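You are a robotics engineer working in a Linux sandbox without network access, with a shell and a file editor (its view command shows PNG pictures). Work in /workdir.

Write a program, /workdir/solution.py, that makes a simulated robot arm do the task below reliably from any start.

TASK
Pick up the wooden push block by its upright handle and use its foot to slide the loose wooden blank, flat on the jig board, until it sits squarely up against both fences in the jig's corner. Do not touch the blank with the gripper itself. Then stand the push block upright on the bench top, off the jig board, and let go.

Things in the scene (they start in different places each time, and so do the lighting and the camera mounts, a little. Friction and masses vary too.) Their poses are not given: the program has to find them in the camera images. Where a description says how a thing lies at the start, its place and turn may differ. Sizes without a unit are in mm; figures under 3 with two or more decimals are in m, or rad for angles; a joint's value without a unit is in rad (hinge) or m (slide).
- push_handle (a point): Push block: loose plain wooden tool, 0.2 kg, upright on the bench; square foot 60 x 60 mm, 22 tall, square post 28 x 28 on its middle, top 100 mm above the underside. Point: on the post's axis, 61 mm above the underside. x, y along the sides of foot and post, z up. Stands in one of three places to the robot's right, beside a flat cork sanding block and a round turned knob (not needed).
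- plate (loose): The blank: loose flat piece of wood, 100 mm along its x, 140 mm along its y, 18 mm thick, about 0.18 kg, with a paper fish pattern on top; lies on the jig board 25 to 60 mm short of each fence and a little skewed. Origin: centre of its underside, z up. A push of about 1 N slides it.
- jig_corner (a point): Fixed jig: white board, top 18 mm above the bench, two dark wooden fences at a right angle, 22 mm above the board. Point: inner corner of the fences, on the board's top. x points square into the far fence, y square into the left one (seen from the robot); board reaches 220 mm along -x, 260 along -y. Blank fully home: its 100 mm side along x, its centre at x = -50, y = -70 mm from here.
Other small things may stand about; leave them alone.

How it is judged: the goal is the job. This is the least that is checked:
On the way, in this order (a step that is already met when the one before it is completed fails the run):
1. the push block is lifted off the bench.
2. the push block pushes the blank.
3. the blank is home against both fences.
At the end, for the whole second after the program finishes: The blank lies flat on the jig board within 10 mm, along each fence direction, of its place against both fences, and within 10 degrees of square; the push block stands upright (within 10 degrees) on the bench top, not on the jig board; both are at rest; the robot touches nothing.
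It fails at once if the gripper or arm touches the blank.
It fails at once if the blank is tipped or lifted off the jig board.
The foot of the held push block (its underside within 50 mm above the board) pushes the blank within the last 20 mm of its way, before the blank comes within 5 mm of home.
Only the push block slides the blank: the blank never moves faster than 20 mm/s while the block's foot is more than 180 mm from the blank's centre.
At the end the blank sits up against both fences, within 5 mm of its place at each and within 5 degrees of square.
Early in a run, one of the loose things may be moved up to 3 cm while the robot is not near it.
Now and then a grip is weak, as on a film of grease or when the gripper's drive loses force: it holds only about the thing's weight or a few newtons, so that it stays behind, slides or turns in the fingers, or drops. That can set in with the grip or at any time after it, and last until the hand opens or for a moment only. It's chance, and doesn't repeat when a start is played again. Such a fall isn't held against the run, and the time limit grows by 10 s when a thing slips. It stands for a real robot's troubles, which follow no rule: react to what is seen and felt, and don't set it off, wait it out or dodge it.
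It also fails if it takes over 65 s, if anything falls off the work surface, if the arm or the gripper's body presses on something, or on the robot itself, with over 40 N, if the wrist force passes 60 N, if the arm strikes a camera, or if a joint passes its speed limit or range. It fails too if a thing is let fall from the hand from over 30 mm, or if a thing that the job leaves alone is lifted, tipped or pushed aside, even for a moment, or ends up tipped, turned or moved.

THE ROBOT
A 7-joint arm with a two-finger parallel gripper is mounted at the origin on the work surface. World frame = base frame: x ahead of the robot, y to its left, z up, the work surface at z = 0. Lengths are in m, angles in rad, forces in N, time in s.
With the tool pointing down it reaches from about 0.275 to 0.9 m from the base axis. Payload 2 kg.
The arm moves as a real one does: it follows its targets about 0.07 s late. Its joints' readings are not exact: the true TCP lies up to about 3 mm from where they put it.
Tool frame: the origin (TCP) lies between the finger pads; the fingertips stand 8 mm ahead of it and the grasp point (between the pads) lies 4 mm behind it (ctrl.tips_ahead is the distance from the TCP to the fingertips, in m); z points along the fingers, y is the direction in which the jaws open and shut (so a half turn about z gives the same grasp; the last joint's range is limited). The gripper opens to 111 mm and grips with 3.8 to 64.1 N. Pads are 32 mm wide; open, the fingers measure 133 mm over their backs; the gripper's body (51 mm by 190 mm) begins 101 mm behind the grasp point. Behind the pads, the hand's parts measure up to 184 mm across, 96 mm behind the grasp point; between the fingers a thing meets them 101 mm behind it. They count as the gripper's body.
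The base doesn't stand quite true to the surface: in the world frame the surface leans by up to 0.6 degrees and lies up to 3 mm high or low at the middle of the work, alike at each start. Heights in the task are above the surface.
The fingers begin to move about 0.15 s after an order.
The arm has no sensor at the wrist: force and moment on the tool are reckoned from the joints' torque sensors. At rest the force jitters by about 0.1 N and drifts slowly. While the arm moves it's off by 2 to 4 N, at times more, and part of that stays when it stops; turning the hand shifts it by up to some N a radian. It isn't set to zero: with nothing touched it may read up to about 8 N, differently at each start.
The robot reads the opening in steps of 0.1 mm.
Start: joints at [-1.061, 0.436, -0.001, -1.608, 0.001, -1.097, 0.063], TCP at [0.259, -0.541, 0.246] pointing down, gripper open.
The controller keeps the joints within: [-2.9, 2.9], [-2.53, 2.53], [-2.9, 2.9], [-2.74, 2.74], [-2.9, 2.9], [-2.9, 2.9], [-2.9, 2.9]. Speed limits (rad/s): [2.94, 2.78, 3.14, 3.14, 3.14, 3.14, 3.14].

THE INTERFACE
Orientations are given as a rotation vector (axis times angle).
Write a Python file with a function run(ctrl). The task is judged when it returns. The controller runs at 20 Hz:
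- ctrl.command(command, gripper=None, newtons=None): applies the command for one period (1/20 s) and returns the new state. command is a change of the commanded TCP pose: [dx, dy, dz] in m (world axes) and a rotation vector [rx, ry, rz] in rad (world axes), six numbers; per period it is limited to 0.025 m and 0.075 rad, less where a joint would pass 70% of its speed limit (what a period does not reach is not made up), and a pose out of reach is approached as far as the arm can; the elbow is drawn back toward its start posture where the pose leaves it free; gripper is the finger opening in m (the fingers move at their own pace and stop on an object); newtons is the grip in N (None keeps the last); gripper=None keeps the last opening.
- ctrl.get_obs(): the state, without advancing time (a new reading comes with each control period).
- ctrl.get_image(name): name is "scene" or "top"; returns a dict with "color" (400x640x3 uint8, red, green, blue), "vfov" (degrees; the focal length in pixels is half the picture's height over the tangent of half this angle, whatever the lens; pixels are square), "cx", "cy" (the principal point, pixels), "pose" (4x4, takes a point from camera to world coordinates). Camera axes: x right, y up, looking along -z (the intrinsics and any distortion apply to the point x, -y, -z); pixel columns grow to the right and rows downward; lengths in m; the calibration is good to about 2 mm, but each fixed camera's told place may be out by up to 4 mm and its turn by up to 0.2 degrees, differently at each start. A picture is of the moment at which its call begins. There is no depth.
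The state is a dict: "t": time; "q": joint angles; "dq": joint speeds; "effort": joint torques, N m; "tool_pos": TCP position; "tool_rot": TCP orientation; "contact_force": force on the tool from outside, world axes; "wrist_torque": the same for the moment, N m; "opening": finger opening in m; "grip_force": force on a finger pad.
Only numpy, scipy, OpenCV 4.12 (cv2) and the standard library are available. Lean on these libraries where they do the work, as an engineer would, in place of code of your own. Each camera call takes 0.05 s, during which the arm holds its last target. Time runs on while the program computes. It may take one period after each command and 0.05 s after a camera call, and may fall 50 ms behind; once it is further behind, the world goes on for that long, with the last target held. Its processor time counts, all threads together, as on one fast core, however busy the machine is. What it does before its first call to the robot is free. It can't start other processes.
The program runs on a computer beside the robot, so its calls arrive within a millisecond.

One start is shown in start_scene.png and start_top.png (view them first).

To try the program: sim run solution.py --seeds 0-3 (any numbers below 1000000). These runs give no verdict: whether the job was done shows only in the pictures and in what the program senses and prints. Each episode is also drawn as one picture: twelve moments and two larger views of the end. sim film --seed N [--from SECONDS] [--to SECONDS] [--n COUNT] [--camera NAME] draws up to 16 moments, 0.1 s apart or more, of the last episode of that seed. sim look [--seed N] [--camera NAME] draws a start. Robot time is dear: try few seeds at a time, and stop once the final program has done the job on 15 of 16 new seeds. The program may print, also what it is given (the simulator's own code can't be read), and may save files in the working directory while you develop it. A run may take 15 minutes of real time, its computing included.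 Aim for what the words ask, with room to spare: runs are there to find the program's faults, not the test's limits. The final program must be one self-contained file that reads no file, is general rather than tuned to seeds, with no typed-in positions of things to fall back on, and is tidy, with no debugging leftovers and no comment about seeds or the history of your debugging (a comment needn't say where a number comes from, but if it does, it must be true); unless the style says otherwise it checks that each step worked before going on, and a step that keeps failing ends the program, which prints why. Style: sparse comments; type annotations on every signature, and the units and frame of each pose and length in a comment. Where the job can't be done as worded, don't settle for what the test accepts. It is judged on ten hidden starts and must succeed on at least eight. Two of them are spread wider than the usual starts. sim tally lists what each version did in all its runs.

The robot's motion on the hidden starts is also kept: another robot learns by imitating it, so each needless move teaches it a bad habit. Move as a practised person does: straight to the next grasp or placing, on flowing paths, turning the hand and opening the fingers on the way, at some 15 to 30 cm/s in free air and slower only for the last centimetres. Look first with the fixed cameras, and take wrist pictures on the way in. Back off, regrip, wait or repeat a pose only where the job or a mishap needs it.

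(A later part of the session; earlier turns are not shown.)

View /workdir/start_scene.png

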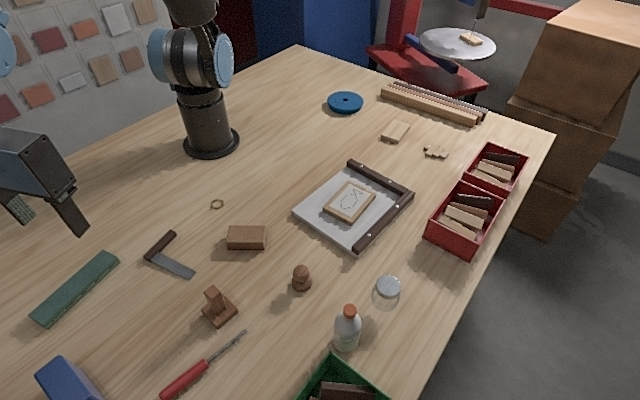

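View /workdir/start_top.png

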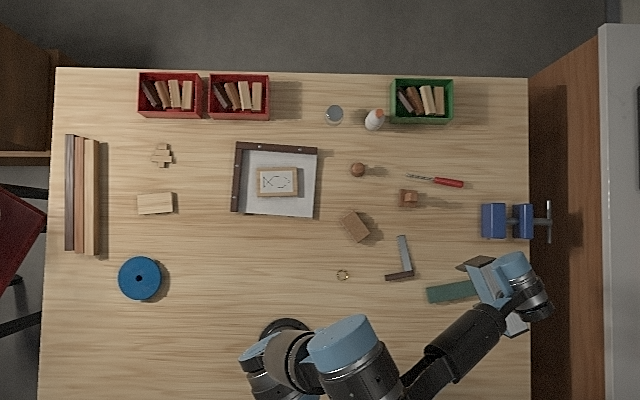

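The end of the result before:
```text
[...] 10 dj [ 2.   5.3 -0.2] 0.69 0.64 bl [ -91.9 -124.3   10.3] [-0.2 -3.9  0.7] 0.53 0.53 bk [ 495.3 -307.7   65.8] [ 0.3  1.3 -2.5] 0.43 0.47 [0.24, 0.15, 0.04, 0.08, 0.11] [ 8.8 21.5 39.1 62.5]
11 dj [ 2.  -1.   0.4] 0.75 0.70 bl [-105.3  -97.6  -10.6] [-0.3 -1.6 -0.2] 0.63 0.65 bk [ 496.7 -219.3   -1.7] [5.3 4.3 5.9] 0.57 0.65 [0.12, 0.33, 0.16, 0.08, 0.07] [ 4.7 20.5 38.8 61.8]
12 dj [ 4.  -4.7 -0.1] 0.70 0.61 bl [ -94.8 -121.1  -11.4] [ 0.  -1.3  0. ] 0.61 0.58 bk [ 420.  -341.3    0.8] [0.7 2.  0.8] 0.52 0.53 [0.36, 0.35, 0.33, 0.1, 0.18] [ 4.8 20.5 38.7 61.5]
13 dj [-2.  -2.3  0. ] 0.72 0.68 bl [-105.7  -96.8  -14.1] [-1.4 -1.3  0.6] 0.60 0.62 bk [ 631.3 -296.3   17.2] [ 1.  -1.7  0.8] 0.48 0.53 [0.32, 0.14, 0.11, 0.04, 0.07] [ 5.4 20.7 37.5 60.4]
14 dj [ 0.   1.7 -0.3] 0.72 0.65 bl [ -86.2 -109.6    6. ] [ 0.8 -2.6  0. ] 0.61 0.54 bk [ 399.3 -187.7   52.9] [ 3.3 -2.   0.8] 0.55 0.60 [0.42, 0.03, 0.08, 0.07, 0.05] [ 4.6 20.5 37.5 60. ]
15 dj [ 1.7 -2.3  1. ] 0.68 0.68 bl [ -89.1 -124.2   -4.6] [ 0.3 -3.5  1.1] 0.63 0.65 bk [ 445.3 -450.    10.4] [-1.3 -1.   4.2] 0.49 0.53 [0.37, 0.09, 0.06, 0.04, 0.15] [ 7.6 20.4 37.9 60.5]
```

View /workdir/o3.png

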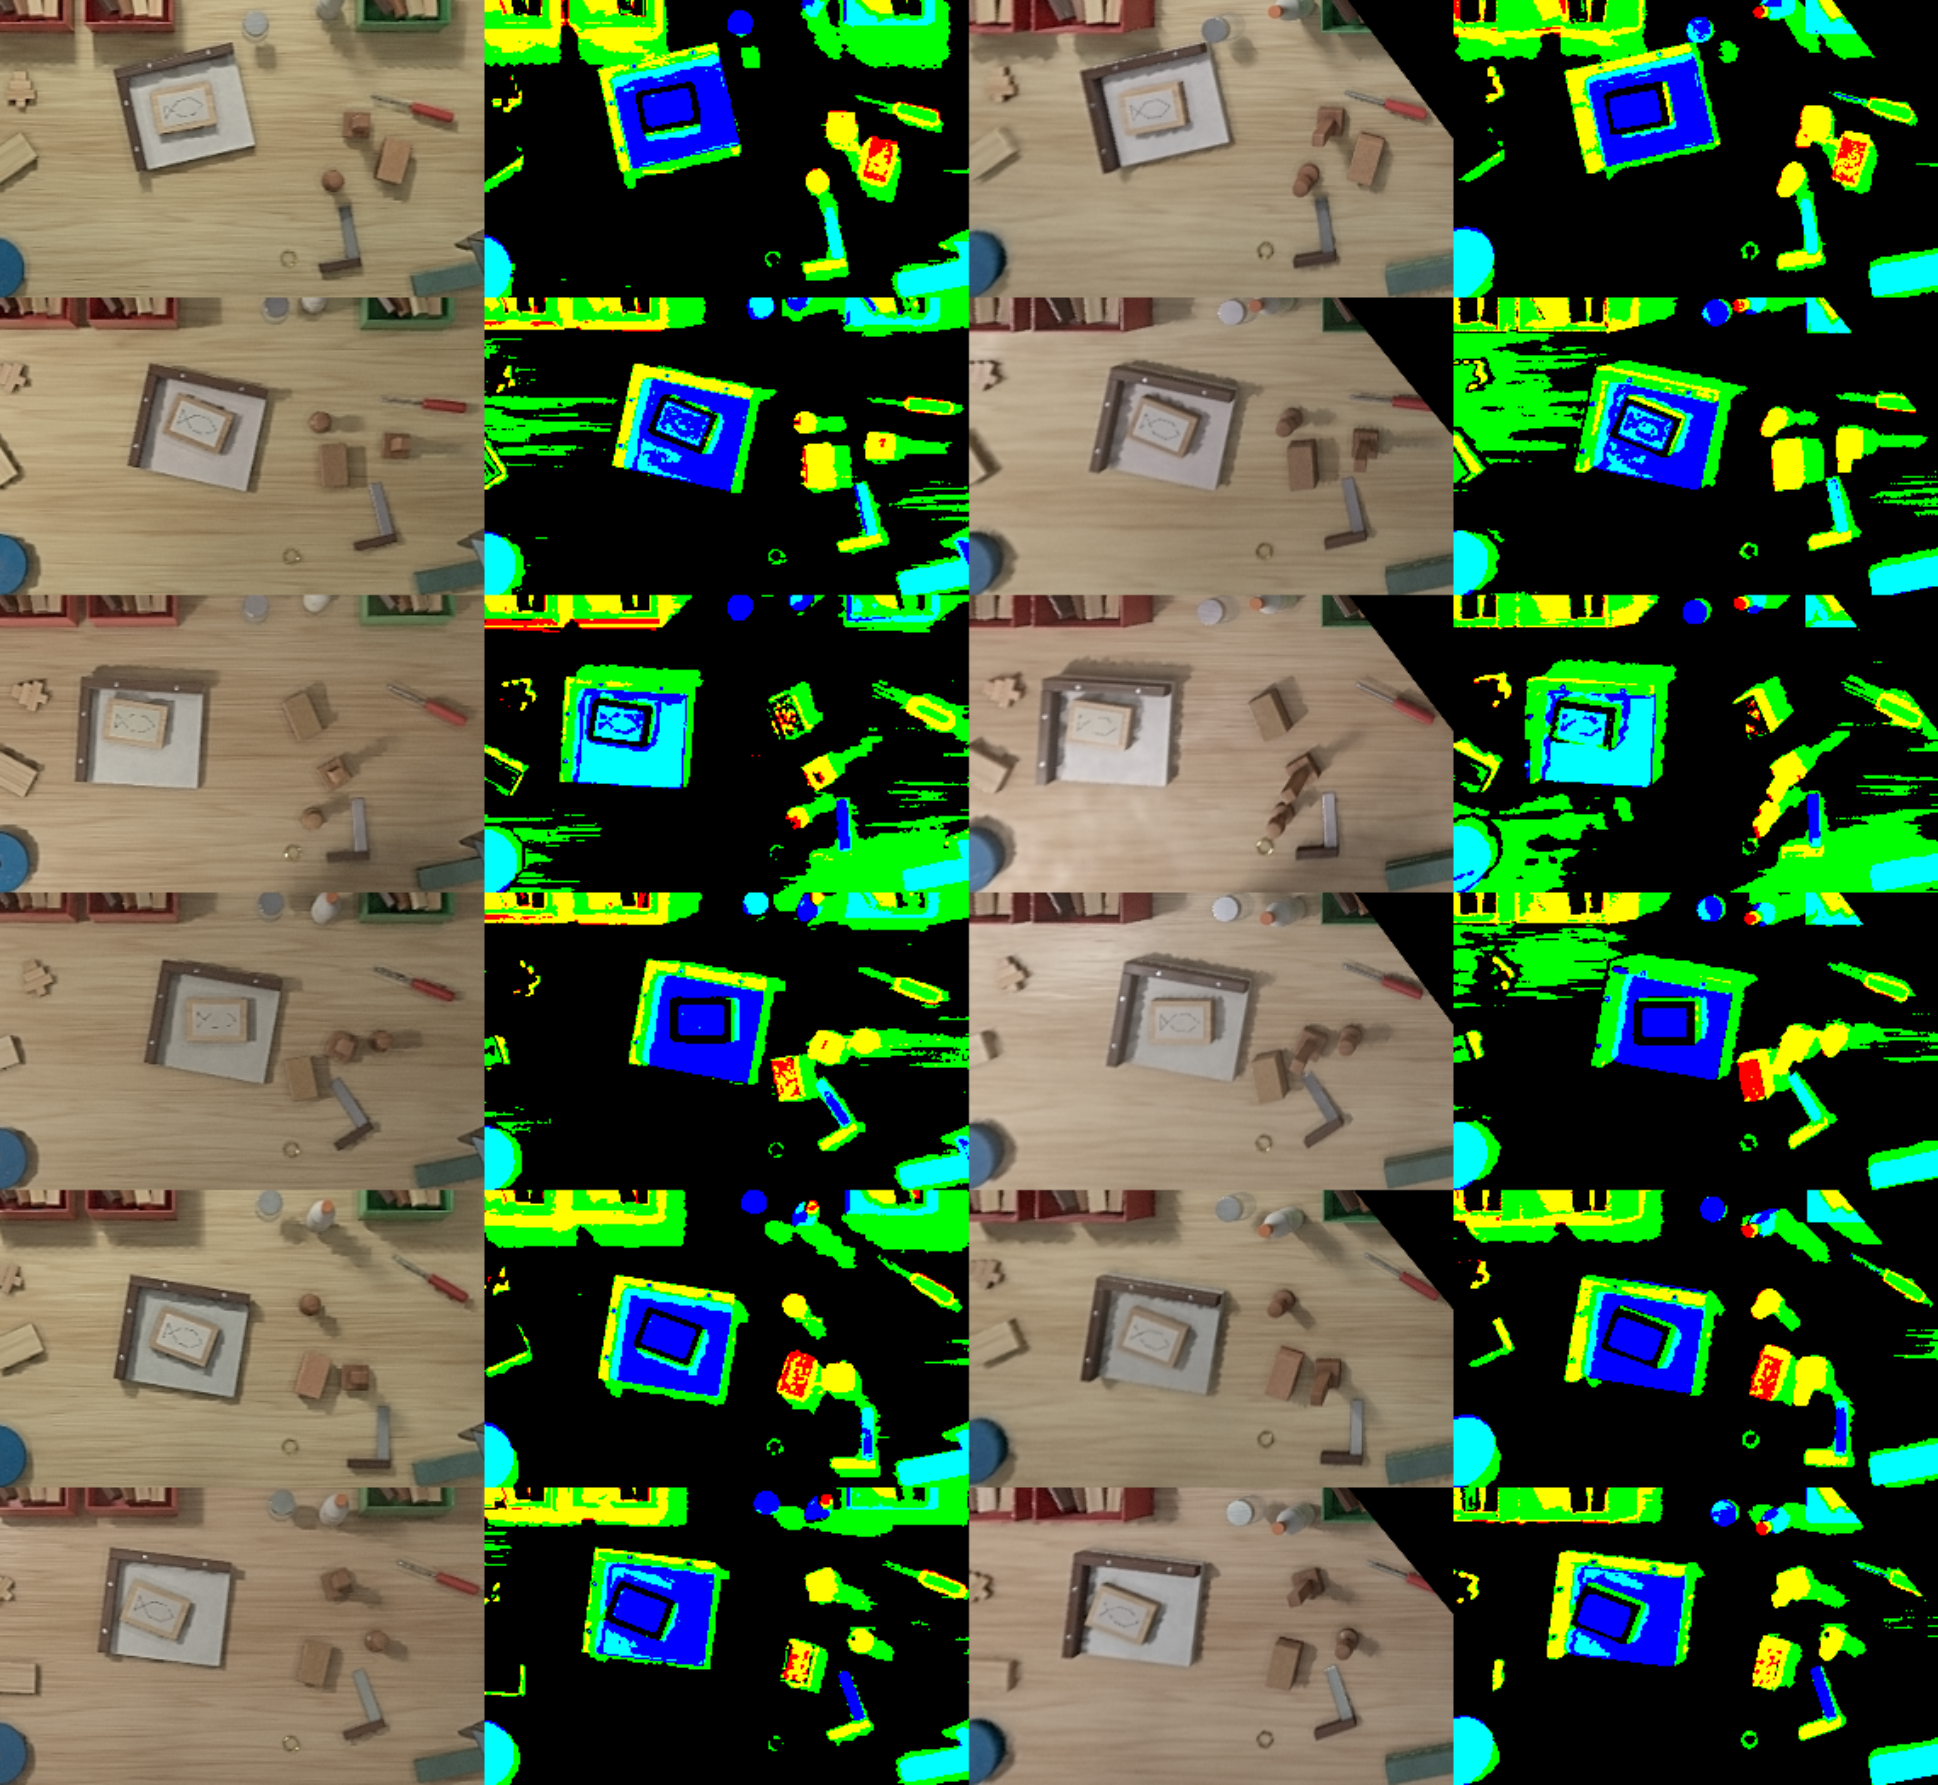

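```bash
cd /workdir; python3 - <<'E'
s=open('vis.py').read()
s=s.replace("np.minimum(warm / len(views), 0.1) @ np.repeat([2, -1, -1], 24)","np.minimum(warm / len(views), 0.1) @ np.repeat([1, -1], 24)")
s=s.replace("ring(PAPER_HALF - 0.008), ring(BLANK_HALF + 0.012)])","ring(PAPER_HALF - 0.008)])")
s=s.replace("pose(*place, yaw), 0.006, 0.1,","pose(*place, yaw), 0.009, 0.1,")
open('vis.py','w').write(s)
E
cat > probe_body.py <<'E'
import pickle,time
def run(ctrl):
    log=[];imgs=[]
    def pic(n):
        o=ctrl.get_obs(); im=ctrl.get_image(n); imgs.append((n,o,im)); return im
    V=[View(pic('top')),View(pic('scene'))]
    j0=find_jig(V[0]); ja,sa=fit_level(V[:1],JIG,j0,.009,.04); jb,sb=fit_level(V[1:],JIG,ja,.015,.02)
    jig=pose(*(ja[:3,3]+jb[:3,3])/2,(yaw_of(ja)+yaw_of(jb))/2)
    V[0].eye=V[0].eye+jig[:3,3]-ja[:3,3]; V[1].eye=V[1].eye+jig[:3,3]-jb[:3,3]
    bl,_=find_blank(V,jig); bk,_=find_block(V,jig)
    o=ctrl.get_obs(); cur=np.r_[o['tool_pos'],yaw_of(Rotation.from_rotvec(o['tool_rot']).as_matrix())]
    def cmd(p,tag,g=None):
        nonlocal cur
        d=p-cur; o=ctrl.command([*d[:3],0,0,d[3]],g,30.); cur=p.copy(); log.append((tag,cur,o)); return o
    def go(p,T,tag,g=None,pics=0):
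        a=cur.copy(); n=int(T*20); i=0
        while i<n:
            take=pics and len(log)%pics==0
            i+=1; u=min((i+.5*take)/n,1); cmd(a+(np.array(p)-a)*(u*u*(3-2*u)),tag,g)
            if take: pic('scene'); i+=1
        cmd(np.array(p),tag)
    def push(d,L,tag):
        a=cur.copy(); s=0; F=[]
        while s<L+.008:
            s+=.003 if s<L-.012 else .001
            o=cmd(a+np.r_[d,0]*s,tag); F.append(-o['contact_force']@d)
            if s>L-.008 and F[-1]-np.median(F[-12:-5])>7: break
        print(tag,s-L)
        for _ in range(4): cmd(cur,tag+'hold')
    jy=yaw_of(jig); g=jy-.6+wrap(yaw_of(bk)-jy+.6,np.pi/2); b=bk[:3,3]
    go([b[0],b[1],.13,g],1.8,'reach',.07,4); pic('top'); go([b[0],b[1],.047,g],.7,'down')
    for _ in range(16): cmd(cur,'close',0.)
    pic('scene'); pic('top')
    go([b[0],b[1],.047+.075,g],.6,'lift')
    B=np.linalg.inv(jig)@bl; bx,by=B[:2,3]
    J=lambda x,y,z: np.r_[apply(jig,[x,y,z+.047]),jy]
    y0=by-.07-.03-.02
    go(J(bx,y0,.05),1.6,'carry',None,4); go(J(bx,y0,.008),.5,'low'); pic('scene')
    push(jig[:3,1],-.17-y0,'pushy'); pic('scene'); pic('top')
    go(J(bx,-.186,.008),.3,'back'); go(J(bx-.1,-.186,.008),.8,'side',None,4); go(J(bx-.1,-.07,.008),.8,'side',None,4)
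    push(jig[:3,0],-.08-(bx-.1),'pushx'); pic('scene'); pic('top')
    go(J(-.1,-.07,.008),.3,'back'); pic('scene'); go(J(-.29,-.07,.01),1.2,'away',None,4); go(J(-.29,-.07,-.01),.4,'down')
    push(np.array([0,0,-1.]),.008,'set')
    for _ in range(8): cmd(cur,'open',.07)
    go(cur+[0,0,.09,0],.6,'up'); pic('scene'); pic('top')
    pickle.dump(dict(log=log,imgs=imgs,jig=jig,bl=bl,bk=bk,shift=[jig[:3,3]-ja[:3,3],jig[:3,3]-jb[:3,3]]),open('probe.pkl','wb'))
E
cat vis.py probe_body.py > probe.py; sim run probe.py --seeds 3; ls pics
python3 - <<'E'
import pickle,numpy as np
np.set_printoptions(precision=1,suppress=True,linewidth=200)
d=pickle.load(open('/workdir/probe.pkl','rb'))
for tag,c,o in d['log']: print('%.2f %-9s'%(o['t'],tag),c[:3]*1000,(o['tool_pos']-c[:3])*1000,o['contact_force'],'%.1f %.1f'%(o['opening']*1000,o['grip_force']))
E
```

```text
seed 3: ran (19.36 s, 0.11 s of it while the program computed)
  peaks (forces smoothed over 0.04 s; joint_speed as a share of its limit): {'wrist_N': 21.06, 'joint_speed': 0.24}
  printed:
    numpy/_core/fromnumeric.py:3860: RuntimeWarning: Mean of empty slice.
      return _methods._mean(a, axis=axis, dtype=dtype,
    numpy/_core/_methods.py:144: RuntimeWarning: invalid value encountered in scalar divide
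      ret = ret.dtype.type(ret / rcount)
    pushy 0.008399497751915216
    pushx 0.008516768700960908
    set 0.0030000000000000027
seed 3 drawn, picture: /workdir/pics/film_17_3.png
1 run
film_17_3.png
0.26 reach     [ 259.7 -539.7  245.2] [-1.1 -1.2  0.6] [1.7 0.5 1.5] 111.1 0.0
0.36 reach     [ 262.9 -536.4  243.5] [-3.8 -3.8  1.6] [ 1.4 -0.5  1.7] 111.1 0.0
0.41 reach     [ 266.1 -533.   241.8] [-5.6 -5.7  2.1] [ 0.8 -0.8  1.5] 104.9 0.0
0.46 reach     [ 270.  -528.9  239.7] [-6.6 -6.7  2.4] [ 0.3 -0.8  1. ] 93.2 0.0
0.51 reach     [ 277.4 -521.2  235.8] [-9.6 -9.8  4.1] [-0.1 -2.1  1.8] 80.2 0.0
0.61 reach     [ 286.1 -512.   231.2] [-7.1 -7.3  4.2] [ 0.4 -0.8  1. ] 71.2 0.0
0.66 reach     [ 292.7 -505.1  227.7] [-8.4 -9.5  5.3] [ 0.  -1.5  0.9] 70.4 0.0
0.71 reach     [ 299.8 -497.7  223.9] [ -8.8 -10.2   5.6] [ 1.1 -1.7  0.2] 70.2 0.0
0.76 reach     [ 311.2 -485.7  217.9] [-12.9 -14.1   7.7] [-0.4 -1.4  0. ] 70.0 0.0
0.86 reach     [ 323.5 -472.8  211.4] [-9.2 -9.5  6.3] [0.3 0.4 0. ] 70.0 0.0
0.91 reach     [ 332.  -463.9  206.9] [-10.9 -12.2   7.3] [-0.4 -1.6  0.1] 70.0 0.0
0.96 reach     [ 340.7 -454.7  202.2] [-11.1 -12.7   7.2] [ 0.9 -0.3 -0.1] 70.0 0.0
1.01 reach     [ 354.2 -440.6  195.1] [-15.3 -16.7   9.2] [ 0.3 -1.1  0.3] 70.0 0.0
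1.11 reach     [ 367.8 -426.3  187.9] [-10.2 -10.5   7.3] [0.8 0.8 0.3] 70.0 0.0
1.16 reach     [ 376.9 -416.7  183.1] [-11.6 -13.    8.7] [ 0.1 -1.   0.5] 70.0 0.0
1.21 reach     [ 385.9 -407.3  178.3] [-11.3 -13.4   8.8] [-0.6 -1.6  0.6] 70.0 0.0
1.26 reach     [ 399.2 -393.3  171.2] [-15.  -16.9  10.8] [-1.  -0.7  0.5] 70.0 0.0
1.36 reach     [ 412.1 -379.8  164.4] [-9.3 -9.9  7.8] [0.1 0.6 0.5] 70.0 0.0
1.41 reach     [ 420.4 -371.1  160. ] [-10.4 -11.8   8.3] [ 0.3 -0.7  0.2] 70.0 0.0
1.46 reach     [ 428.3 -362.8  155.8] [ -9.8 -11.8   7.8] [ 0.2 -0.8  0.2] 70.0 0.0
1.51 reach     [ 439.4 -351.1  149.9] [-12.4 -14.2   9. ] [-1.  -1.4  0.6] 70.0 0.0
1.61 reach     [ 449.4 -340.6  144.6] [-7.1 -7.5  5.8] [-1.1  0.6  0.3] 70.0 0.0
1.66 reach     [ 455.4 -334.3  141.4] [-7.6 -8.5  5.9] [-1.3  0.6  0.1] 70.0 0.0
1.71 reach     [ 460.8 -328.6  138.6] [-6.7 -8.2  5.4] [-1.  -0.1  0. ] 70.0 0.0
1.76 reach     [ 467.6 -321.5  135. ] [-7.6 -9.1  5.6] [-0.6 -0.3  1.2] 70.0 0.0
1.86 reach     [ 472.7 -316.2  132.3] [-3.3 -3.6  2.6] [ 0.6 -0.1 -0.4] 70.0 0.0
1.91 reach     [ 475.1 -313.7  131. ] [-3.  -3.2  2.2] [-0.  -0.2 -0.2] 70.0 0.0
1.96 reach     [ 476.5 -312.2  130.3] [-2.  -2.   1.4] [ 0.6 -0.9 -0.6] 70.0 0.0
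2.01 reach     [ 477.  -311.7  130. ] [-0.8 -0.2  0.5] [ 0.7  0.1 -0.9] 70.0 0.0
2.11 reach     [ 477.  -311.7  130. ] [0.1 0.5 0.1] [ 0.3 -0.4 -0.8] 70.0 0.0
2.21 down      [ 477.  -311.7  128.8] [-0.4 -0.8  1.8] [-0.2 -0.4 -0.8] 70.0 0.0
2.26 down      [ 477.  -311.7  125.4] [-0.2 -1.4  4.9] [-0.1  0.2 -0.1] 70.0 0.0
2.31 down      [ 477.  -311.7  120.2] [ 0.5 -2.1  8.5] [-0.5 -0.1  0.7] 70.0 0.0
2.36 down      [ 477.  -311.7  113.5] [ 1.4 -2.8 11.4] [-0.1 -0.2  0.8] 70.0 0.0
2.41 down      [ 477.  -311.7  105.8] [ 1.6 -2.8 12.9] [ 0.3 -0.7  1.3] 70.0 0.0
2.46 down      [ 477.  -311.7   97.3] [ 1.3 -2.1 13.1] [ 0.3 -0.1  0.1] 70.0 0.0
2.51 down      [ 477.  -311.7   88.5] [ 0.9 -1.3 12.7] [-0.2 -0.1 -0. ] 70.0 0.0
2.56 down      [ 477.  -311.7   79.7] [ 0.6 -0.7 11.9] [-0.2  0.3  0.8] 70.0 0.0
2.61 down      [ 477.  -311.7   71.2] [ 0.3 -0.3 10.9] [0.1 1.  0.6] 70.0 0.0
2.66 down      [ 477.  -311.7   63.5] [ 0.1 -0.1  9.6] [-1.   0.1  0. ] 70.0 0.0
2.71 down      [ 477.  -311.7   56.8] [-0.2  0.   7.8] [-1.1  0.1 -0.8] 70.0 0.0
2.76 down      [ 477.  -311.7   51.6] [-0.4  0.2  5.7] [-0.6  0.2 -0.3] 70.0 0.0
2.81 down      [ 477.  -311.7   48.2] [-0.7  0.2  3.2] [ 0.  -0.7 -0.3] 70.0 0.0
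2.86 down      [ 477.  -311.7   47. ] [-1.   0.1  0.3] [ 0.3 -0.4  0. ] 70.0 0.0
2.91 down      [ 477.  -311.7   47. ] [-1.1  0.2 -1.6] [ 0.4 -0.7  0.1] 70.0 0.0
2.96 close     [ 477.  -311.7   47. ] [-1.3  0.4 -1.7] [ 0.2 -0.4  0.9] 70.0 0.0
3.01 close     [ 477.  -311.7   47. ] [-1.1  0.3 -1. ] [ 0.4 -0.6  0.5] 70.0 0.0
3.06 close     [ 477.  -311.7   47. ] [-0.6 -0.1 -0.1] [ 0.4 -0.2  0.3] 70.0 0.0
3.11 close     [ 477.  -311.7   47. ] [-0.1 -0.4  0.8] [ 0.6 -0.3  0.1] 63.7 0.0
3.16 close     [ 477.  -311.7   47. ] [ 0.2 -0.7  1.3] [ 0.4 -0.5  0.2] 52.1 0.0
3.21 close     [ 477.  -311.7   47. ] [ 0.3 -0.8  1.5] [ 0.5 -0.5  0.2] 38.6 0.0
3.26 close     [ 477.  -311.7   47. ] [ 0.5 -0.8  1.7] [ 1.  -1.5 -1.6] 27.9 30.0
3.31 close     [ 477.  -311.7   47. ] [ 0.5 -0.8  1.9] [ 0.3 -0.9 -1.6] 27.9 30.0
3.36 close     [ 477.  -311.7   47. ] [ 0.5 -0.7  1.9] [ 0.2 -0.7 -1.7] 27.9 30.0
3.41 close     [ 477.  -311.7   47. ] [ 0.5 -0.7  1.7] [ 0.1 -0.8 -1.8] 27.9 30.0
3.46 close     [ 477.  -311.7   47. ] [ 0.5 -0.7  1.6] [-1.4  1.4  8.3] 27.9 30.0
3.51 close     [ 477.  -311.7   47. ] [ 0.5 -0.7  1.7] [-1.3  1.1  6.1] 27.9 30.0
3.56 close     [ 477.  -311.7   47. ] [ 0.5 -0.7  1.6] [-1.4  1.3  7.4] 27.9 30.0
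3.61 close     [ 477.  -311.7   47. ] [ 0.5 -0.7  1.6] [-1.4  1.2  6.6] 27.9 30.0
3.66 close     [ 477.  -311.7   47. ] [ 0.5 -0.7  1.6] [-1.4  1.2  6.7] 27.9 30.0
3.71 close     [ 477.  -311.7   47. ] [ 0.5 -0.6  1.6] [-1.4  1.2  6.5] 27.9 30.0
3.86 lift      [ 477.  -311.7   48.5] [ 0.5 -0.6  0.2] [-1.3 -0.1  4.2] 27.9 30.0
3.91 lift      [ 477.  -311.7   52.6] [ 0.4 -0.5 -3.7] [ 0.5 -0.6 -2.9] 27.9 30.0
3.96 lift      [ 477.  -311.7   58.7] [-0.5  0.1 -8.3] [ 0.4  0.2 -3.6] 27.9 30.0
4.01 lift      [ 477.  -311.7   66.4] [ -1.6   0.7 -11.8] [ 0.3  0.2 -4. ] 27.9 30.0
4.06 lift      [ 477.  -311.7   75.2] [ -1.8   0.8 -13.5] [-0.6  0.2 -3.1] 27.9 30.0
4.11 lift      [ 477.  -311.7   84.5] [ -1.3   0.5 -13.6] [-0.6 -0.1 -1.9] 27.9 30.0
4.16 lift      [ 477.  -311.7   93.8] [ -0.6   0.  -12.5] [ 0.1  0.2 -2.1] 27.9 30.0
4.21 lift      [ 477.  -311.7  102.6] [  0.   -0.4 -10.8] [-0.   0.9 -1.4] 27.9 30.0
4.26 lift      [ 477.  -311.7  110.3] [ 0.5 -0.6 -8.6] [ 0.1  0.7 -1.4] 27.9 30.0
4.31 lift      [ 477.  -311.7  116.4] [ 0.8 -0.9 -6. ] [-0.6  0.3 -1.5] 27.9 30.0
4.36 lift      [ 477.  -311.7  120.5] [ 1.1 -1.1 -2.9] [-0.9 -0.5 -0.8] 27.9 30.0
4.41 lift      [ 477.  -311.7  122. ] [ 1.4 -1.3  0.7] [-1.4 -0.2 -0.5] 27.9 30.0
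4.46 lift      [ 477.  -311.7  122. ] [ 1.5 -1.4  3.1] [-1.6 -0.3 -0.2] 27.9 30.0
4.51 carry     [ 477.2 -310.8  122. ] [ 1.1 -2.1  3.2] [-1.6 -0.4 -1. ] 27.9 30.0
4.56 carry     [ 477.8 -308.1  121.9] [ 0.2 -4.1  2.4] [-1.5 -1.  -1.3] 27.9 30.0
4.61 carry     [ 479.4 -301.2  121.8] [-1.6 -9.1  1.4] [-1.4 -1.9 -0.8] 27.9 30.0
4.71 carry     [ 481.6 -291.   121.5] [-3.  -9.9 -0.6] [-1.6 -0.8 -1.7] 27.9 30.0
4.76 carry     [ 483.5 -282.7  121.4] [ -3.5 -12.2  -1.1] [-1.7 -1.1 -2.2] 27.9 30.0
4.81 carry     [ 485.7 -273.1  121.1] [ -3.7 -13.1  -1.3] [-0.9  0.2 -1.5] 27.9 30.0
4.86 carry     [ 489.3 -256.9  120.8] [ -5.2 -19.3  -0.9] [-1.1 -1.3 -1.1] 27.9 30.0
4.96 carry     [ 493.4 -238.8  120.4] [ -3.9 -14.8  -0.3] [-1.2 -0.8 -2.5] 27.9 30.0
5.01 carry     [ 496.3 -225.8  120.1] [ -3.9 -17.5   0.1] [-0.4 -1.9 -2.3] 27.9 30.0
5.06 carry     [ 499.4 -212.2  119.8] [ -4.1 -18.1   0.1] [ 0.7 -1.  -2.1] 27.9 30.0
5.11 carry     [ 504.1 -191.   119.3] [ -5.9 -24.9   0.3] [-0.2 -2.5 -1.5] 27.9 30.0
5.21 carry     [ 509.  -169.2  118.8] [ -4.3 -17.2   0.3] [-1.1 -0.3 -2.5] 27.9 30.0
5.26 carry     [ 512.4 -154.5  118.5] [ -4.5 -19.4   0.5] [-0.5 -1.2 -2.4] 27.9 30.0
5.31 carry     [ 515.7 -139.8  118.2] [ -4.5 -19.2   0.4] [ 0.2 -0.1 -1.6] 27.9 30.0
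5.36 carry     [ 520.6 -117.9  117.7] [ -6.  -25.2   0.5] [-0.7 -1.9 -2. ] 27.9 30.0
5.46 carry     [525.3 -96.8 117.2] [ -4.  -15.9   0.4] [ 0.5 -0.3 -1.6] 27.9 30.0
5.51 carry     [528.4 -83.2 116.9] [ -4.5 -17.3   0.7] [ 0.2 -1.1 -2.5] 27.9 30.0
5.56 carry     [531.3 -70.2 116.6] [ -4.7 -16.1   0.9] [ 0.4  0.4 -1.7] 27.9 30.0
5.61 carry     [535.4 -52.1 116.2] [ -5.7 -20.1   1.1] [ 0.  -1.4 -2.3] 27.9 30.0
5.71 carry     [539.  -35.8 115.9] [ -3.3 -10.9   1. ] [ 0.9  0.7 -1.2] 27.9 30.0
5.76 carry     [541.2 -26.3 115.6] [ -3.5 -11.5   0.9] [ 0.4 -0.7 -1.1] 27.9 30.0
5.81 carry     [543.1 -17.9 115.5] [-3.1 -9.8  0.9] [ 0.8  0.2 -1.1] 27.9 30.0
5.86 carry     [545.4  -7.7 115.2] [ -3.2 -10.5   0.8] [-0.1 -0.7 -2.3] 27.9 30.0
5.96 carry     [546.9  -0.8 115.1] [-1.4 -2.8  0.4] [ 0.4  0.2 -2.7] 27.9 30.0
6.01 carry     [547.5   1.8 115. ] [-1.4 -1.8  0.4] [-0.4  1.  -2.3] 27.9 30.0
6.06 carry     [547.7   2.7 115. ] [-0.8 -0.2  0.4] [-0.4  1.7 -1.8] 27.9 30.0
6.11 carry     [547.7   2.7 115. ] [-0.1  0.7  0.5] [ 0.   1.7 -1.9] 27.9 30.0
6.16 low       [547.7   2.7 113.8] [0.1 0.4 1.7] [ 0.2  1.4 -1.5] 27.9 30.0
6.21 low       [547.7   2.7 110.6] [-0.1 -0.7  4.5] [-1.   0.8 -1.1] 27.9 30.0
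6.26 low       [547.7   2.7 105.9] [ 0.8 -1.6  7.6] [-0.1  0.9  0. ] 27.9 30.0
6.31 low       [547.7   2.7 100.2] [ 1.8 -2.1  9.8] [0.7 0.7 0.5] 27.9 30.0
6.36 low       [547.7   2.7  94. ] [ 1.9 -2.2 10.5] [ 0.5  0.8 -0.6] 27.9 30.0
6.41 low       [547.7   2.7  87.8] [ 1.3 -2.   9.8] [ 0.2  0.9 -0.6] 27.9 30.0
6.46 low       [547.7   2.7  82.1] [ 0.4 -1.7  8.1] [ 0.2  0.6 -0.6] 27.9 30.0
6.51 low       [547.7   2.7  77.4] [-0.4 -1.3  5.8] [-0.2  0.6 -1. ] 27.9 30.0
6.56 low       [547.7   2.7  74.2] [-1.1 -1.1  3. ] [-0.5  0.9 -1.3] 27.9 30.0
6.61 low       [547.7   2.7  73. ] [-1.5 -0.9  0. ] [ 0.1  1.4 -1.5] 27.9 30.0
6.66 low       [547.7   2.7  73. ] [-1.7 -0.7 -2.1] [-0.2  1.4 -1.2] 27.9 30.0
6.76 pushy     [547.6   5.7  73. ] [-1.3 -3.6 -1.6] [-0.   0.4 -0.3] 27.9 30.0
6.81 pushy     [547.5   8.7  73. ] [-0.9 -5.4 -0.7] [-0.5  0.1 -0.7] 27.9 30.0
6.86 pushy     [547.3  11.7  73. ] [-0.5 -5.7  0.1] [-0.8  0.2 -1.2] 27.9 30.0
6.91 pushy     [547.2  14.7  73. ] [-0.1 -5.2  0.7] [-0.5  0.4 -1.1] 27.9 30.0
6.96 pushy     [547.1  17.7  73. ] [ 0.2 -4.4  1. ] [-0.9  0.4 -1.6] 27.9 30.0
7.01 pushy     [547.   20.7  73. ] [ 0.3 -3.7  1.2] [-0.8 -0.1 -1.3] 27.9 30.0
7.06 pushy     [546.8  23.7  73. ] [ 0.4 -3.3  1.3] [-0.4 -0.5 -1.2] 27.9 30.0
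7.11 pushy     [546.7  26.7  73. ] [ 0.5 -3.2  1.5] [-0.7 -1.2 -1.4] 27.9 30.0
7.16 pushy     [546.6  29.7  73. ] [ 0.6 -3.3  1.6] [-0.3 -1.  -1.5] 27.9 30.0
7.21 pushy     [546.5  32.7  73. ] [ 0.7 -3.5  1.7] [ 0.3 -0.6 -1.4] 27.9 30.0
7.26 pushy     [546.3  35.7  73. ] [ 0.8 -3.7  1.7] [ 0.2 -1.2 -1.6] 27.9 30.0
7.31 pushy     [546.2  38.7  73. ] [ 0.8 -3.8  1.5] [-0.4 -1.1 -2.3] 27.9 30.0
7.36 pushy     [546.1  41.7  73. ] [ 0.8 -3.9  1.3] [-0.5 -1.1 -2.2] 27.9 30.0
7.41 pushy     [545.9  44.7  73. ] [ 0.8 -3.9  1.1] [-0.5 -0.7 -2.1] 27.9 30.0
7.46 pushy     [545.8  47.7  73. ] [ 0.8 -3.9  0.9] [-0.8 -0.8 -2.3] 27.9 30.0
7.51 pushy     [545.7  50.7  73. ] [ 0.6 -4.   0.8] [-0.4 -1.  -2.6] 27.9 30.0
7.56 pushy     [545.6  53.7  73. ] [ 0.5 -4.   0.8] [ 0.  -1.1 -2.3] 27.9 30.0
7.61 pushy     [545.4  56.7  73. ] [ 0.4 -4.   0.7] [ 0.  -1.2 -1.8] 27.9 30.0
7.66 pushy     [545.4  57.7  73. ] [ 0.3 -2.1  0.7] [ 0.2 -0.4 -1.9] 27.9 30.0
7.71 pushy     [545.4  58.7  73. ] [ 0.3 -0.8  0.7] [ 0.2  0.1 -1.4] 27.9 30.0
7.76 pushy     [545.3  59.7  73. ] [ 0.3 -0.5  0.7] [ 0.1 -0.2 -1.7] 27.9 30.0
7.81 pushy     [545.3  60.7  73. ] [ 0.2 -0.9  0.7] [ 0.  -0.5 -2. ] 27.9 30.0
7.86 pushy     [545.2  61.7  73. ] [ 0.2 -1.5  0.7] [ 0.1 -0.6 -2. ] 27.9 30.0
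7.91 pushy     [545.2  62.7  73. ] [ 0.2 -2.   0.7] [ 0.2 -0.9 -2. ] 27.9 30.0
7.96 pushy     [545.2  63.7  73. ] [ 0.2 -2.2  0.7] [ 0.3 -0.7 -1.9] 27.9 30.0
8.01 pushy     [545.1  64.7  73. ] [ 0.3 -2.2  0.7] [ 0.1 -0.6 -2. ] 27.9 30.0
8.06 pushy     [545.1  65.7  73. ] [ 0.3 -2.1  0.7] [ 0.2 -0.7 -1.7] 27.9 30.0
8.11 pushy     [545.   66.7  73. ] [ 0.3 -2.   0.7] [-0.  -0.8 -1.6] 27.9 30.0
8.16 pushy     [545.   67.7  73. ] [ 0.3 -1.9  0.7] [-0.  -0.7 -2.3] 27.9 30.0
8.21 pushy     [544.9  68.7  73. ] [ 0.3 -1.8  0.7] [-0.2 -1.1 -2.4] 27.9 30.0
8.26 pushy     [544.9  69.7  73. ] [ 0.2 -1.7  0.7] [-0.2 -0.8 -2.2] 27.9 30.0
8.31 pushy     [544.9  70.7  73. ] [ 0.2 -1.7  0.7] [-0.  -0.9 -2.1] 27.9 30.0
8.36 pushy     [544.8  71.6  73. ] [ 0.2 -1.7  0.7] [ 0.1 -1.  -2.1] 27.9 30.0
8.41 pushy     [544.8  72.6  73. ] [ 0.2 -1.7  0.7] [ 0.3 -1.3 -2.2] 27.9 30.0
8.46 pushy     [544.7  73.6  73. ] [ 0.4 -2.1  0.8] [ 1.  -6.6 -1. ] 27.9 30.0
8.51 pushy     [544.7  74.6  73. ] [ 0.5 -2.9  0.9] [ 1.  -7.2 -1.6] 27.9 30.0
8.56 pushyhold [544.7  74.6  73. ] [ 0.5 -2.7  1. ] [ 1.4 -9.  -0.7] 27.9 30.0
8.61 pushyhold [544.7  74.6  73. ] [ 0.6 -2.7  1.1] [ 1.4 -7.9 -1.6] 27.9 30.0
8.66 pushyhold [544.7  74.6  73. ] [ 0.6 -2.7  1.1] [ 1.  -7.1 -1.4] 27.9 30.0
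8.71 pushyhold [544.7  74.6  73. ] [ 0.6 -2.7  1.1] [ 1.1 -7.1 -1. ] 27.9 30.0
8.86 back      [544.8  72.8  73. ] [ 0.5 -0.9  1.1] [ 1.1 -6.7 -1.2] 27.9 30.0
8.91 back      [545.   68.3  73. ] [0.3 3.4 1. ] [ 0.1 -3.1 -2.3] 27.9 30.0
8.96 back      [545.2  62.5  73. ] [0.  7.9 0.9] [-0.3  1.7 -2.5] 27.9 30.0
9.01 back      [545.4  56.6  73. ] [-0.   9.7  0.7] [ 0.4  1.5 -2.2] 27.9 30.0
9.06 back      [545.6  52.1  73. ] [-0.   8.1  0.5] [-0.1  1.4 -2.3] 27.9 30.0
9.11 back      [545.7  50.3  73. ] [0.  3.8 0.2] [-0.   0.2 -2.4] 27.9 30.0
9.16 back      [545.7  50.3  73. ] [ 0.  -0.9  0.1] [-0.7 -1.  -2.1] 27.9 30.0
9.21 side      [544.6  50.2  73. ] [ 1.2 -3.1  0.1] [-0.6 -0.7 -1.8] 27.9 30.0
9.26 side      [539.2  50.   73. ] [ 6.1 -2.9 -0.1] [ 0.7  0.  -1.5] 27.9 30.0
9.36 side      [530.1  49.6  73. ] [ 8.2 -1.1 -0.4] [ 0.2  0.5 -2.1] 27.9 30.0
9.41 side      [522.5  49.3  73. ] [10.7 -0.2 -0.5] [ 1.6  0.4 -2.7] 27.9 30.0
9.46 side      [514.1  48.9  73. ] [11.2  0.2 -0.5] [ 0.3  0.5 -2.3] 27.9 30.0
9.51 side      [500.4  48.4  73. ] [15.6  0.4 -0.4] [ 2.2  0.2 -1.4] 27.9 30.0
9.61 side      [486.4  47.8  73. ] [10.3  0.1  0.7] [-0.3  0.  -1.4] 27.9 30.0
9.66 side      [477.4  47.4  73. ] [12.8  0.5  1. ] [ 2.1  0.8 -1.6] 27.9 30.0
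9.71 side      [469.  47.  73.] [11.9  0.5  0.9] [ 0.2  0.  -1.3] 27.9 30.0
9.76 side      [458.1  46.6  73. ] [12.6  0.4  0.8] [ 0.3 -0.1 -1.1] 27.9 30.0
9.86 side      [450.1  46.2  73. ] [4.7 0.  1.4] [-1.5  0.2 -2.1] 27.9 30.0
9.91 side      [446.9  46.1  73. ] [4.9 0.3 1.7] [ 0.2  0.3 -1.6] 27.9 30.0
9.96 side      [445.8  46.1  73. ] [2.8 0.3 1.5] [-0.6  0.5 -1.3] 27.9 30.0
10.01 side      [445.8  46.1  73. ] [0.3 0.1 1.4] [-0.9  0.4 -1.2] 27.9 30.0
10.06 side      [445.7  47.4  73. ] [-0.2 -1.3  1.3] [ 0.1  0.6 -1.2] 27.9 30.0
10.11 side      [445.6  51.   73. ] [ 0.3 -4.6  1.2] [ 0.4 -0.1 -1.4] 27.9 30.0
10.16 side      [445.4  56.8  73. ] [ 0.8 -8.3  1.1] [ 0.4 -1.3 -0.9] 27.9 30.0
10.21 side      [444.9  68.4  73. ] [  1.4 -15.4   0.9] [-0.3 -2.7 -1.7] 27.9 30.0
10.31 side      [444.3  82.7  73. ] [  1.6 -14.1   0.7] [-0.4 -2.2 -2.2] 27.9 30.0
10.36 side      [443.8  93.2  73. ] [  1.4 -15.8   0.7] [-0.6 -2.5 -2.3] 27.9 30.0
10.41 side      [443.4 104.   73. ] [  1.4 -15.5   0.7] [-0.8  0.2 -3. ] 27.9 30.0
10.46 side      [442.7 120.1  73. ] [  1.6 -19.5   0.8] [-2.  -1.5 -1.7] 27.9 30.0
10.56 side      [442.1 135.1  73. ] [  1.3 -11.4   0.7] [ 0.1  0.1 -2.1] 27.9 30.0
10.61 side      [441.7 143.9  73. ] [  0.8 -11.4   0.7] [-0.2 -0.2 -2.1] 27.9 30.0
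10.66 side      [441.4 151.3  73. ] [ 0.6 -9.3  0.7] [ 0.3  0.5 -2.5] 27.9 30.0
10.71 side      [441.1 159.1  73. ] [ 0.7 -8.2  0.7] [ 0.3 -0.2 -2.5] 27.9 30.0
10.81 side      [440.9 162.   73. ] [0.2 0.7 0.4] [ 0.1  0.9 -2. ] 27.9 30.0
10.86 side      [440.9 162.   73. ] [-0.3  2.   0.3] [-0.2  0.8 -1.6] 27.9 30.0
10.91 pushx     [443.9 162.1  73. ] [-3.4  1.4  0.4] [-1.   0.1 -1.5] 27.9 30.0
10.96 pushx     [446.9 162.2  73. ] [-5.   0.4  0.7] [-1.6  0.3 -1.8] 27.9 30.0
11.01 pushx     [449.9 162.3  73. ] [-4.6 -0.4  1.1] [-0.5  0.3 -1.9] 27.9 30.0
11.06 pushx     [452.9 162.5  73. ] [-3.4 -1.   1.3] [-0.6  0.2 -1.2] 27.9 30.0
11.11 pushx     [455.9 162.6  73. ] [-2.6 -1.7  1.2] [-0.   0.2 -1.9] 27.9 30.0
11.16 pushx     [458.9 162.7  73. ] [-2.5 -2.3  1. ] [-0.8  0.  -2. ] 27.9 30.0
11.21 pushx     [461.9 162.8  73. ] [-2.9 -2.5  0.7] [-0.7 -0.1 -1.7] 27.9 30.0
11.26 pushx     [464.9 163.   73. ] [-3.2 -2.3  0.5] [-1.3 -0.  -2.3] 27.9 30.0
11.31 pushx     [467.9 163.1  73. ] [-3.3 -1.9  0.4] [-1.  -0.3 -2.8] 27.9 30.0
11.36 pushx     [470.9 163.2  73. ] [-3.4 -1.5  0.5] [-1.3  0.3 -2.5] 27.9 30.0
11.41 pushx     [473.9 163.4  73. ] [-3.4 -1.2  0.5] [-1.3  0.1 -2.4] 27.9 30.0
11.46 pushx     [476.9 163.5  73. ] [-3.4 -1.   0.6] [-1.4  0.3 -2.8] 27.9 30.0
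11.51 pushx     [479.9 163.6  73. ] [-3.4 -0.8  0.7] [-1.5  0.4 -2.9] 27.9 30.0
11.56 pushx     [482.9 163.7  73. ] [-3.4 -0.8  0.7] [-1.5  0.2 -2.7] 27.9 30.0
11.61 pushx     [485.9 163.9  73. ] [-3.4 -0.7  0.7] [-1.5  0.6 -2.5] 27.9 30.0
11.66 pushx     [488.9 164.   73. ] [-3.4 -0.7  0.7] [-1.5  0.4 -2.3] 27.9 30.0
11.71 pushx     [491.9 164.1  73. ] [-3.4 -0.6  0.7] [-1.8  0.4 -2.2] 27.9 30.0
11.76 pushx     [494.9 164.2  73. ] [-3.4 -0.6  0.7] [-1.6  0.1 -2.5] 27.9 30.0
11.81 pushx     [497.9 164.4  73. ] [-3.4 -0.6  0.7] [-1.8  0.  -2.6] 27.9 30.0
11.86 pushx     [500.9 164.5  73. ] [-3.4 -0.6  0.7] [-1.5  0.3 -2.7] 27.9 30.0
11.91 pushx     [503.9 164.6  73. ] [-3.4 -0.6  0.7] [-1.   0.4 -3. ] 27.9 30.0
11.96 pushx     [506.9 164.7  73. ] [-3.4 -0.6  0.7] [-0.7  0.8 -2.5] 27.9 30.0
12.01 pushx     [509.9 164.9  73. ] [-3.4 -0.6  0.7] [-1.1  0.5 -2.4] 27.9 30.0
12.06 pushx     [512.9 165.   73. ] [-3.4 -0.6  0.7] [-1.3  0.2 -2.2] 27.9 30.0
12.11 pushx     [515.9 165.1  73. ] [-3.4 -0.6  0.7] [-0.8  0.3 -2.3] 27.9 30.0
12.16 pushx     [518.9 165.2  73. ] [-3.4 -0.6  0.7] [-0.8  0.2 -2.6] 27.9 30.0
12.21 pushx     [521.9 165.4  73. ] [-3.6 -0.6  0.7] [-1.6  0.6 -2.1] 27.9 30.0
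12.26 pushx     [524.9 165.5  73. ] [-5.1 -0.9  0.5] [-8.4  1.3  0.1] 27.9 30.0
12.31 pushx     [527.9 165.6  73. ] [-7.8 -1.3 -0. ] [-11.4   0.8   0.9] 27.9 30.0
12.36 pushx     [530.9 165.7  73. ] [-10.5  -1.7  -0.6] [-15.6   1.    2.4] 27.9 30.0
12.41 pushx     [533.8 165.9  73. ] [-12.3  -2.   -1. ] [-15.6  -0.4   3. ] 27.9 30.0
12.46 pushx     [536.8 166.   73. ] [-12.5  -2.2  -1.2] [-15.7  -0.3   3.3] 27.9 30.0
12.51 pushx     [539.8 166.1  73. ] [-12.4  -2.2  -1.1] [-16.2   0.1   4. ] 27.9 30.0
12.56 pushx     [542.8 166.3  73. ] [-12.1  -2.2  -1. ] [-15.3   0.3   4.9] 27.9 30.0
12.61 pushx     [545.8 166.4  73. ] [-11.8  -2.2  -0.8] [-14.7   0.2   5.3] 27.9 30.0
12.66 pushx     [548.8 166.5  73. ] [-11.4  -2.2  -0.6] [-14.6  -0.6   6.4] 27.8 30.0
12.71 pushx     [551.8 166.6  73. ] [-11.   -2.2  -0.5] [-14.4  -1.1   7.1] 27.8 30.0
12.76 pushx     [554.8 166.8  73. ] [-10.5  -2.2  -0.3] [-13.7  -1.2   7.8] 27.8 30.0
12.81 pushx     [555.8 166.8  73. ] [-8.  -2.1 -0.2] [-12.7  -0.9   8.2] 27.8 30.0
12.86 pushx     [556.8 166.8  73. ] [-6.4 -2.1 -0.2] [-11.8  -0.3   8.5] 27.8 30.0
12.91 pushx     [557.8 166.9  73. ] [-6.  -2.1 -0.3] [-11.8  -0.2   7.6] 27.8 30.0
12.96 pushx     [558.8 166.9  73. ] [-6.3 -2.1 -0.3] [-11.8  -0.5   5.5] 27.8 30.0
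13.01 pushx     [559.8 167.   73. ] [-6.7 -2.1 -0.3] [-12.   -0.6   4. ] 27.8 30.0
13.06 pushx     [560.8 167.   73. ] [-7.  -2.1 -0.3] [-12.   -0.6   3.1] 27.8 30.0
13.11 pushx     [561.8 167.   73. ] [-7.1 -2.1 -0.4] [-11.9  -0.8   2.6] 27.8 30.0
13.16 pushx     [562.8 167.1  73. ] [-7.1 -2.1 -0.4] [-11.9  -0.8   2. ] 27.8 30.0
13.21 pushx     [563.8 167.1  73. ] [-7.2 -2.1 -0.5] [-11.7  -0.7   2.1] 27.8 30.0
13.26 pushx     [564.8 167.2  73. ] [-7.1 -2.1 -0.6] [-11.8  -1.1   1.9] 27.8 30.0
13.31 pushx     [565.8 167.2  73. ] [-7.  -2.1 -0.6] [-11.6  -0.5   2.4] 27.8 30.0
13.36 pushx     [566.8 167.3  73. ] [-6.9 -2.  -0.5] [-11.1  -0.5   2.1] 27.8 30.0
13.41 pushx     [567.8 167.3  73. ] [-6.8 -2.  -0.5] [-10.8  -0.5   2.2] 27.8 30.0
13.46 pushx     [568.8 167.3  73. ] [-6.7 -1.9 -0.4] [-10.8  -0.4   2.6] 27.8 30.0
13.51 pushx     [569.8 167.4  73. ] [-6.5 -1.8 -0.4] [-10.4  -0.1   2.9] 27.8 30.0
13.56 pushx     [570.8 167.4  73. ] [-6.4 -1.8 -0.3] [-10.3   0.2   2.7] 27.8 30.0
13.61 pushx     [571.8 167.5  73. ] [-6.3 -1.7 -0.3] [-9.9  0.   2.3] 27.8 30.0
13.66 pushx     [572.8 167.5  73. ] [-6.2 -1.7 -0.3] [-9.5  0.3  2.9] 27.8 30.0
13.71 pushx     [573.8 167.6  73. ] [-6.1 -1.6 -0.2] [-9.5  0.1  2.9] 27.8 30.0
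13.76 pushx     [574.8 167.6  73. ] [-6.  -1.6 -0.2] [-10.    0.2   3.2] 27.8 30.0
13.81 pushxhold [574.8 167.6  73. ] [-4.9 -1.5 -0.2] [-9.5  0.1  3.8] 27.8 30.0
13.86 pushxhold [574.8 167.6  73. ] [-4.2 -1.5 -0.3] [-9.   0.2  3.5] 27.8 30.0
13.91 pushxhold [574.8 167.6  73. ] [-4.1 -1.5 -0.3] [-9.1  0.5  4.3] 27.8 30.0
13.96 pushxhold [574.8 167.6  73. ] [-4.1 -1.5 -0.3] [-9.2  0.3  4.3] 27.8 30.0
14.11 back      [572.7 167.5  73. ] [-2.  -1.4 -0.3] [-8.7  0.5  5.3] 27.8 30.0
14.16 back      [567.4 167.3  73. ] [ 3.1 -1.2 -0.4] [-5.3  0.1 10.6] 27.8 30.0
14.21 back      [560.6 167.   73. ] [ 8.4 -0.7 -0.9] [0.3 0.8 0.1] 27.8 30.0
14.26 back      [553.7 166.7  73. ] [11.2 -0.4 -1.3] [ 2.   1.  -2.8] 27.8 30.0
14.31 back      [548.4 166.5  73. ] [ 9.1 -0.6 -1.4] [ 0.2  0.5 -3. ] 27.8 30.0
14.36 back      [546.3 166.4  73. ] [ 3.9 -0.9 -0.9] [-1.1  0.1 -2.6] 27.8 30.0
14.41 back      [546.3 166.4  73. ] [-0.4 -0.7  0.2] [-1.4 -0.6 -2.4] 27.8 30.0
14.51 away      [544.2 166.3  73. ] [2.2 0.4 1.7] [ 0.6  0.5 -2.4] 27.8 30.0
14.61 away      [538.2 166.1  73.1] [7.5 0.3 0.9] [ 1.   0.5 -1.9] 27.8 30.0
14.66 away      [532.3 165.8  73.1] [10.1 -0.1 -0.2] [ 1.4  0.7 -2.5] 27.8 30.0
14.71 away      [525.  165.5  73.2] [10.6 -0.7 -1.1] [ 0.4  0.9 -2.8] 27.8 30.0
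14.76 away      [512.1 165.   73.4] [15.1 -1.  -1.6] [ 0.9  0.4 -2.3] 27.8 30.0
14.86 away      [497.1 164.3  73.5] [11.9 -1.  -0.4] [ 0.9 -0.6 -1.3] 27.8 30.0
14.91 away      [486.3 163.9  73.6] [15.5 -0.1  0. ] [ 1.8  0.5 -1.7] 27.8 30.0
14.96 away      [474.9 163.4  73.8] [15.9 -0.  -0. ] [ 0.8  1.  -2.5] 27.8 30.0
15.01 away      [457.3 162.7  73.9] [20.7 -0.  -0.2] [ 1.1 -0.3 -2.1] 27.8 30.0
15.11 away      [439.6 161.9  74.1] [13.6 -0.5  0.7] [ 0.3 -0.8 -1.3] 27.8 30.0
15.16 away      [427.9 161.4  74.2] [16.7  0.4  0.8] [ 2.9  0.6 -1.2] 27.8 30.0
15.21 away      [416.6 160.9  74.4] [16.   0.3  0.5] [ 0.2  0.2 -1.2] 27.8 30.0
15.26 away      [400.5 160.3  74.5] [18.8  0.1  0.3] [ 1.   1.1 -1.4] 27.8 30.0
15.36 away      [386.2 159.7  74.7] [10.3 -0.4  1. ] [-0.4 -0.3 -1.4] 27.8 30.0
15.41 away      [377.8 159.3  74.8] [12.1  0.4  1.2] [ 2.   0.2 -1.9] 27.8 30.0
15.46 away      [370.6 159.   74.9] [10.6  0.5  1. ] [ 0.8 -0.3 -2.6] 27.8 30.0
15.51 away      [362.2 158.7  74.9] [9.9 0.2 0.9] [ 0.7  0.2 -2.8] 27.8 30.0
15.61 away      [357.5 158.5  75. ] [ 2.5 -0.2  1.3] [-1.2  0.2 -1.6] 27.8 30.0
15.66 away      [356.5 158.4  75. ] [1.9 0.4 1.4] [ 0.6  0.6 -1.2] 27.8 30.0
15.71 away      [356.5 158.4  75. ] [0.8 0.5 1.3] [ 0.9  0.6 -1.6] 27.8 30.0
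15.76 down      [356.5 158.4  74.1] [0.5 0.3 2.1] [ 1.3  0.4 -1.3] 27.8 30.0
15.81 down      [356.5 158.4  71.9] [0.9 0.3 3.9] [ 1.2 -0.  -0.5] 27.8 30.0
15.86 down      [356.5 158.4  68.7] [1.7 0.6 5.7] [ 1.1  0.5 -0.6] 27.8 30.0
15.91 down      [356.5 158.4  65. ] [2.3 0.3 6.7] [ 1.1  0.3 -0.3] 27.8 30.0
15.96 down      [356.5 158.4  61.3] [ 2.1 -0.3  6.5] [ 1.  -0.   0.2] 27.8 30.0
16.01 down      [356.5 158.4  58.1] [ 1.4 -0.8  5.3] [ 0.8 -0.2 -1.3] 27.8 30.0
16.06 down      [356.5 158.4  55.9] [ 0.5 -1.2  3.4] [ 0.1 -0.3 -2.4] 27.8 30.0
16.11 down      [356.5 158.4  55. ] [-0.3 -1.5  0.9] [-0.1 -0.2 -2.8] 27.8 30.0
16.16 down      [356.5 158.4  55. ] [-0.8 -1.6 -1. ] [-0.4 -0.3 -2.6] 27.8 30.0
16.21 set       [356.5 158.4  54. ] [-0.9 -1.6 -0.4] [-0.4 -0.4 -1.7] 27.8 30.0
16.26 set       [356.5 158.4  53. ] [-0.4 -1.2  0.6] [-0.6 -0.2 -1.1] 27.8 30.0
16.31 set       [356.5 158.4  52. ] [ 0.4 -0.8  1.6] [-0.2 -0.3 -1.2] 27.8 30.0
16.36 set       [356.5 158.4  51. ] [ 0.8 -0.4  2.3] [-0.3 -0.4 -1.1] 27.8 30.0
16.41 set       [356.5 158.4  50. ] [ 1.  -0.3  2.7] [-0.5 -0.5 -1. ] 27.8 30.0
16.46 set       [356.5 158.4  49. ] [ 0.9 -0.4  2.7] [-0.6 -0.5 -1. ] 27.8 30.0
16.51 set       [356.5 158.4  48. ] [ 0.7 -0.4  2.6] [-0.6 -0.4 -1.1] 27.8 30.0
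16.56 set       [356.5 158.4  47. ] [ 0.5 -0.5  2.3] [-0.7 -0.2 -1.7] 27.8 30.0
16.61 set       [356.5 158.4  46. ] [ 0.4 -0.6  2.1] [-0.6  0.3 -1.7] 27.8 30.0
16.66 set       [356.5 158.4  45. ] [ 0.3 -0.6  2. ] [-0.9 -0.  -1.6] 27.8 30.0
16.71 set       [356.5 158.4  44. ] [ 0.5 -0.6  2. ] [ 0.9 -0.2 13.1] 27.8 30.0
16.76 sethold   [356.5 158.4  44. ] [ 1.3 -0.4  1.4] [ 2.4 -2.2 21.5] 27.8 30.0
16.81 sethold   [356.5 158.4  44. ] [ 1.7 -0.2  1.1] [ 2.3 -3.2 21.5] 27.8 30.0
16.86 sethold   [356.5 158.4  44. ] [ 1.7 -0.2  1.1] [ 1.4 -2.8 20.5] 27.8 30.0
16.91 sethold   [356.5 158.4  44. ] [ 1.7 -0.3  1.1] [ 1.8 -2.4 20.3] 27.8 30.0
16.96 open      [356.5 158.4  44. ] [ 1.6 -0.3  1.2] [ 1.5 -2.5 19.3] 27.8 30.0
17.01 open      [356.5 158.4  44. ] [ 1.6 -0.3  1.2] [ 1.5 -2.5 18.6] 27.8 30.0
17.06 open      [356.5 158.4  44. ] [ 1.6 -0.3  1.2] [ 1.6 -2.6 17.7] 27.8 30.0
17.11 open      [356.5 158.4  44. ] [ 1. -0.  1.] [-0.2  0.2  0.8] 34.2 0.0
17.16 open      [356.5 158.4  44. ] [0.6 0.1 0.8] [-0.8  0.3  0.4] 45.8 0.0
17.21 open      [356.5 158.4  44. ] [0.4 0.2 0.7] [-0.6  0.2  0.4] 59.0 0.0
17.26 open      [356.5 158.4  44. ] [0.3 0.2 0.6] [-0.6  0.3  0.4] 66.1 0.0
17.31 open      [356.5 158.4  44. ] [0.1 0.  0.5] [-0.5  0.4  0.5] 68.7 0.0
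17.36 up        [356.5 158.4  45.8] [-0.1 -0.2 -1.2] [-0.5  0.5  0.6] 69.5 0.0
17.41 up        [356.5 158.4  50.7] [-1.1 -0.9 -5.6] [-0.8  0.9 -0.6] 69.8 0.0
17.46 up        [356.5 158.4  58.1] [ -2.5  -1.7 -10.4] [-0.7  0.3 -1.8] 69.9 0.0
17.51 up        [356.5 158.4  67.3] [ -3.3  -2.3 -14. ] [-0.2 -0.1 -2.5] 70.0 0.0
17.56 up        [356.5 158.4  77.9] [ -3.1  -2.4 -15.9] [-0.2  0.5 -1.8] 70.0 0.0
17.61 up        [356.5 158.4  89. ] [ -2.6  -2.1 -16.4] [ 0.1  0.2 -0.8] 70.0 0.0
17.66 up        [356.5 158.4 100.1] [ -2.   -1.7 -15.7] [ 0.3 -0.3 -0.6] 70.0 0.0
17.71 up        [356.5 158.4 110.7] [ -1.4  -1.2 -14.1] [0.1 0.9 0.5] 70.0 0.0
17.76 up        [356.5 158.4 119.9] [ -0.9  -0.7 -11.8] [0.6 0.6 0.4] 70.0 0.0
17.81 up        [356.5 158.4 127.3] [-0.4 -0.2 -8.8] [0.2 0.5 0.9] 70.0 0.0
17.86 up        [356.5 158.4 132.2] [ 0.   0.2 -5.1] [0.1 1.2 0.4] 70.0 0.0
17.91 up        [356.5 158.4 134. ] [ 0.4  0.6 -0.7] [0.2 0.7 1.2] 70.0 0.0
17.96 up        [356.5 158.4 134. ] [0.8 0.8 2.5] [0.2 0.7 1.7] 70.0 0.0
```

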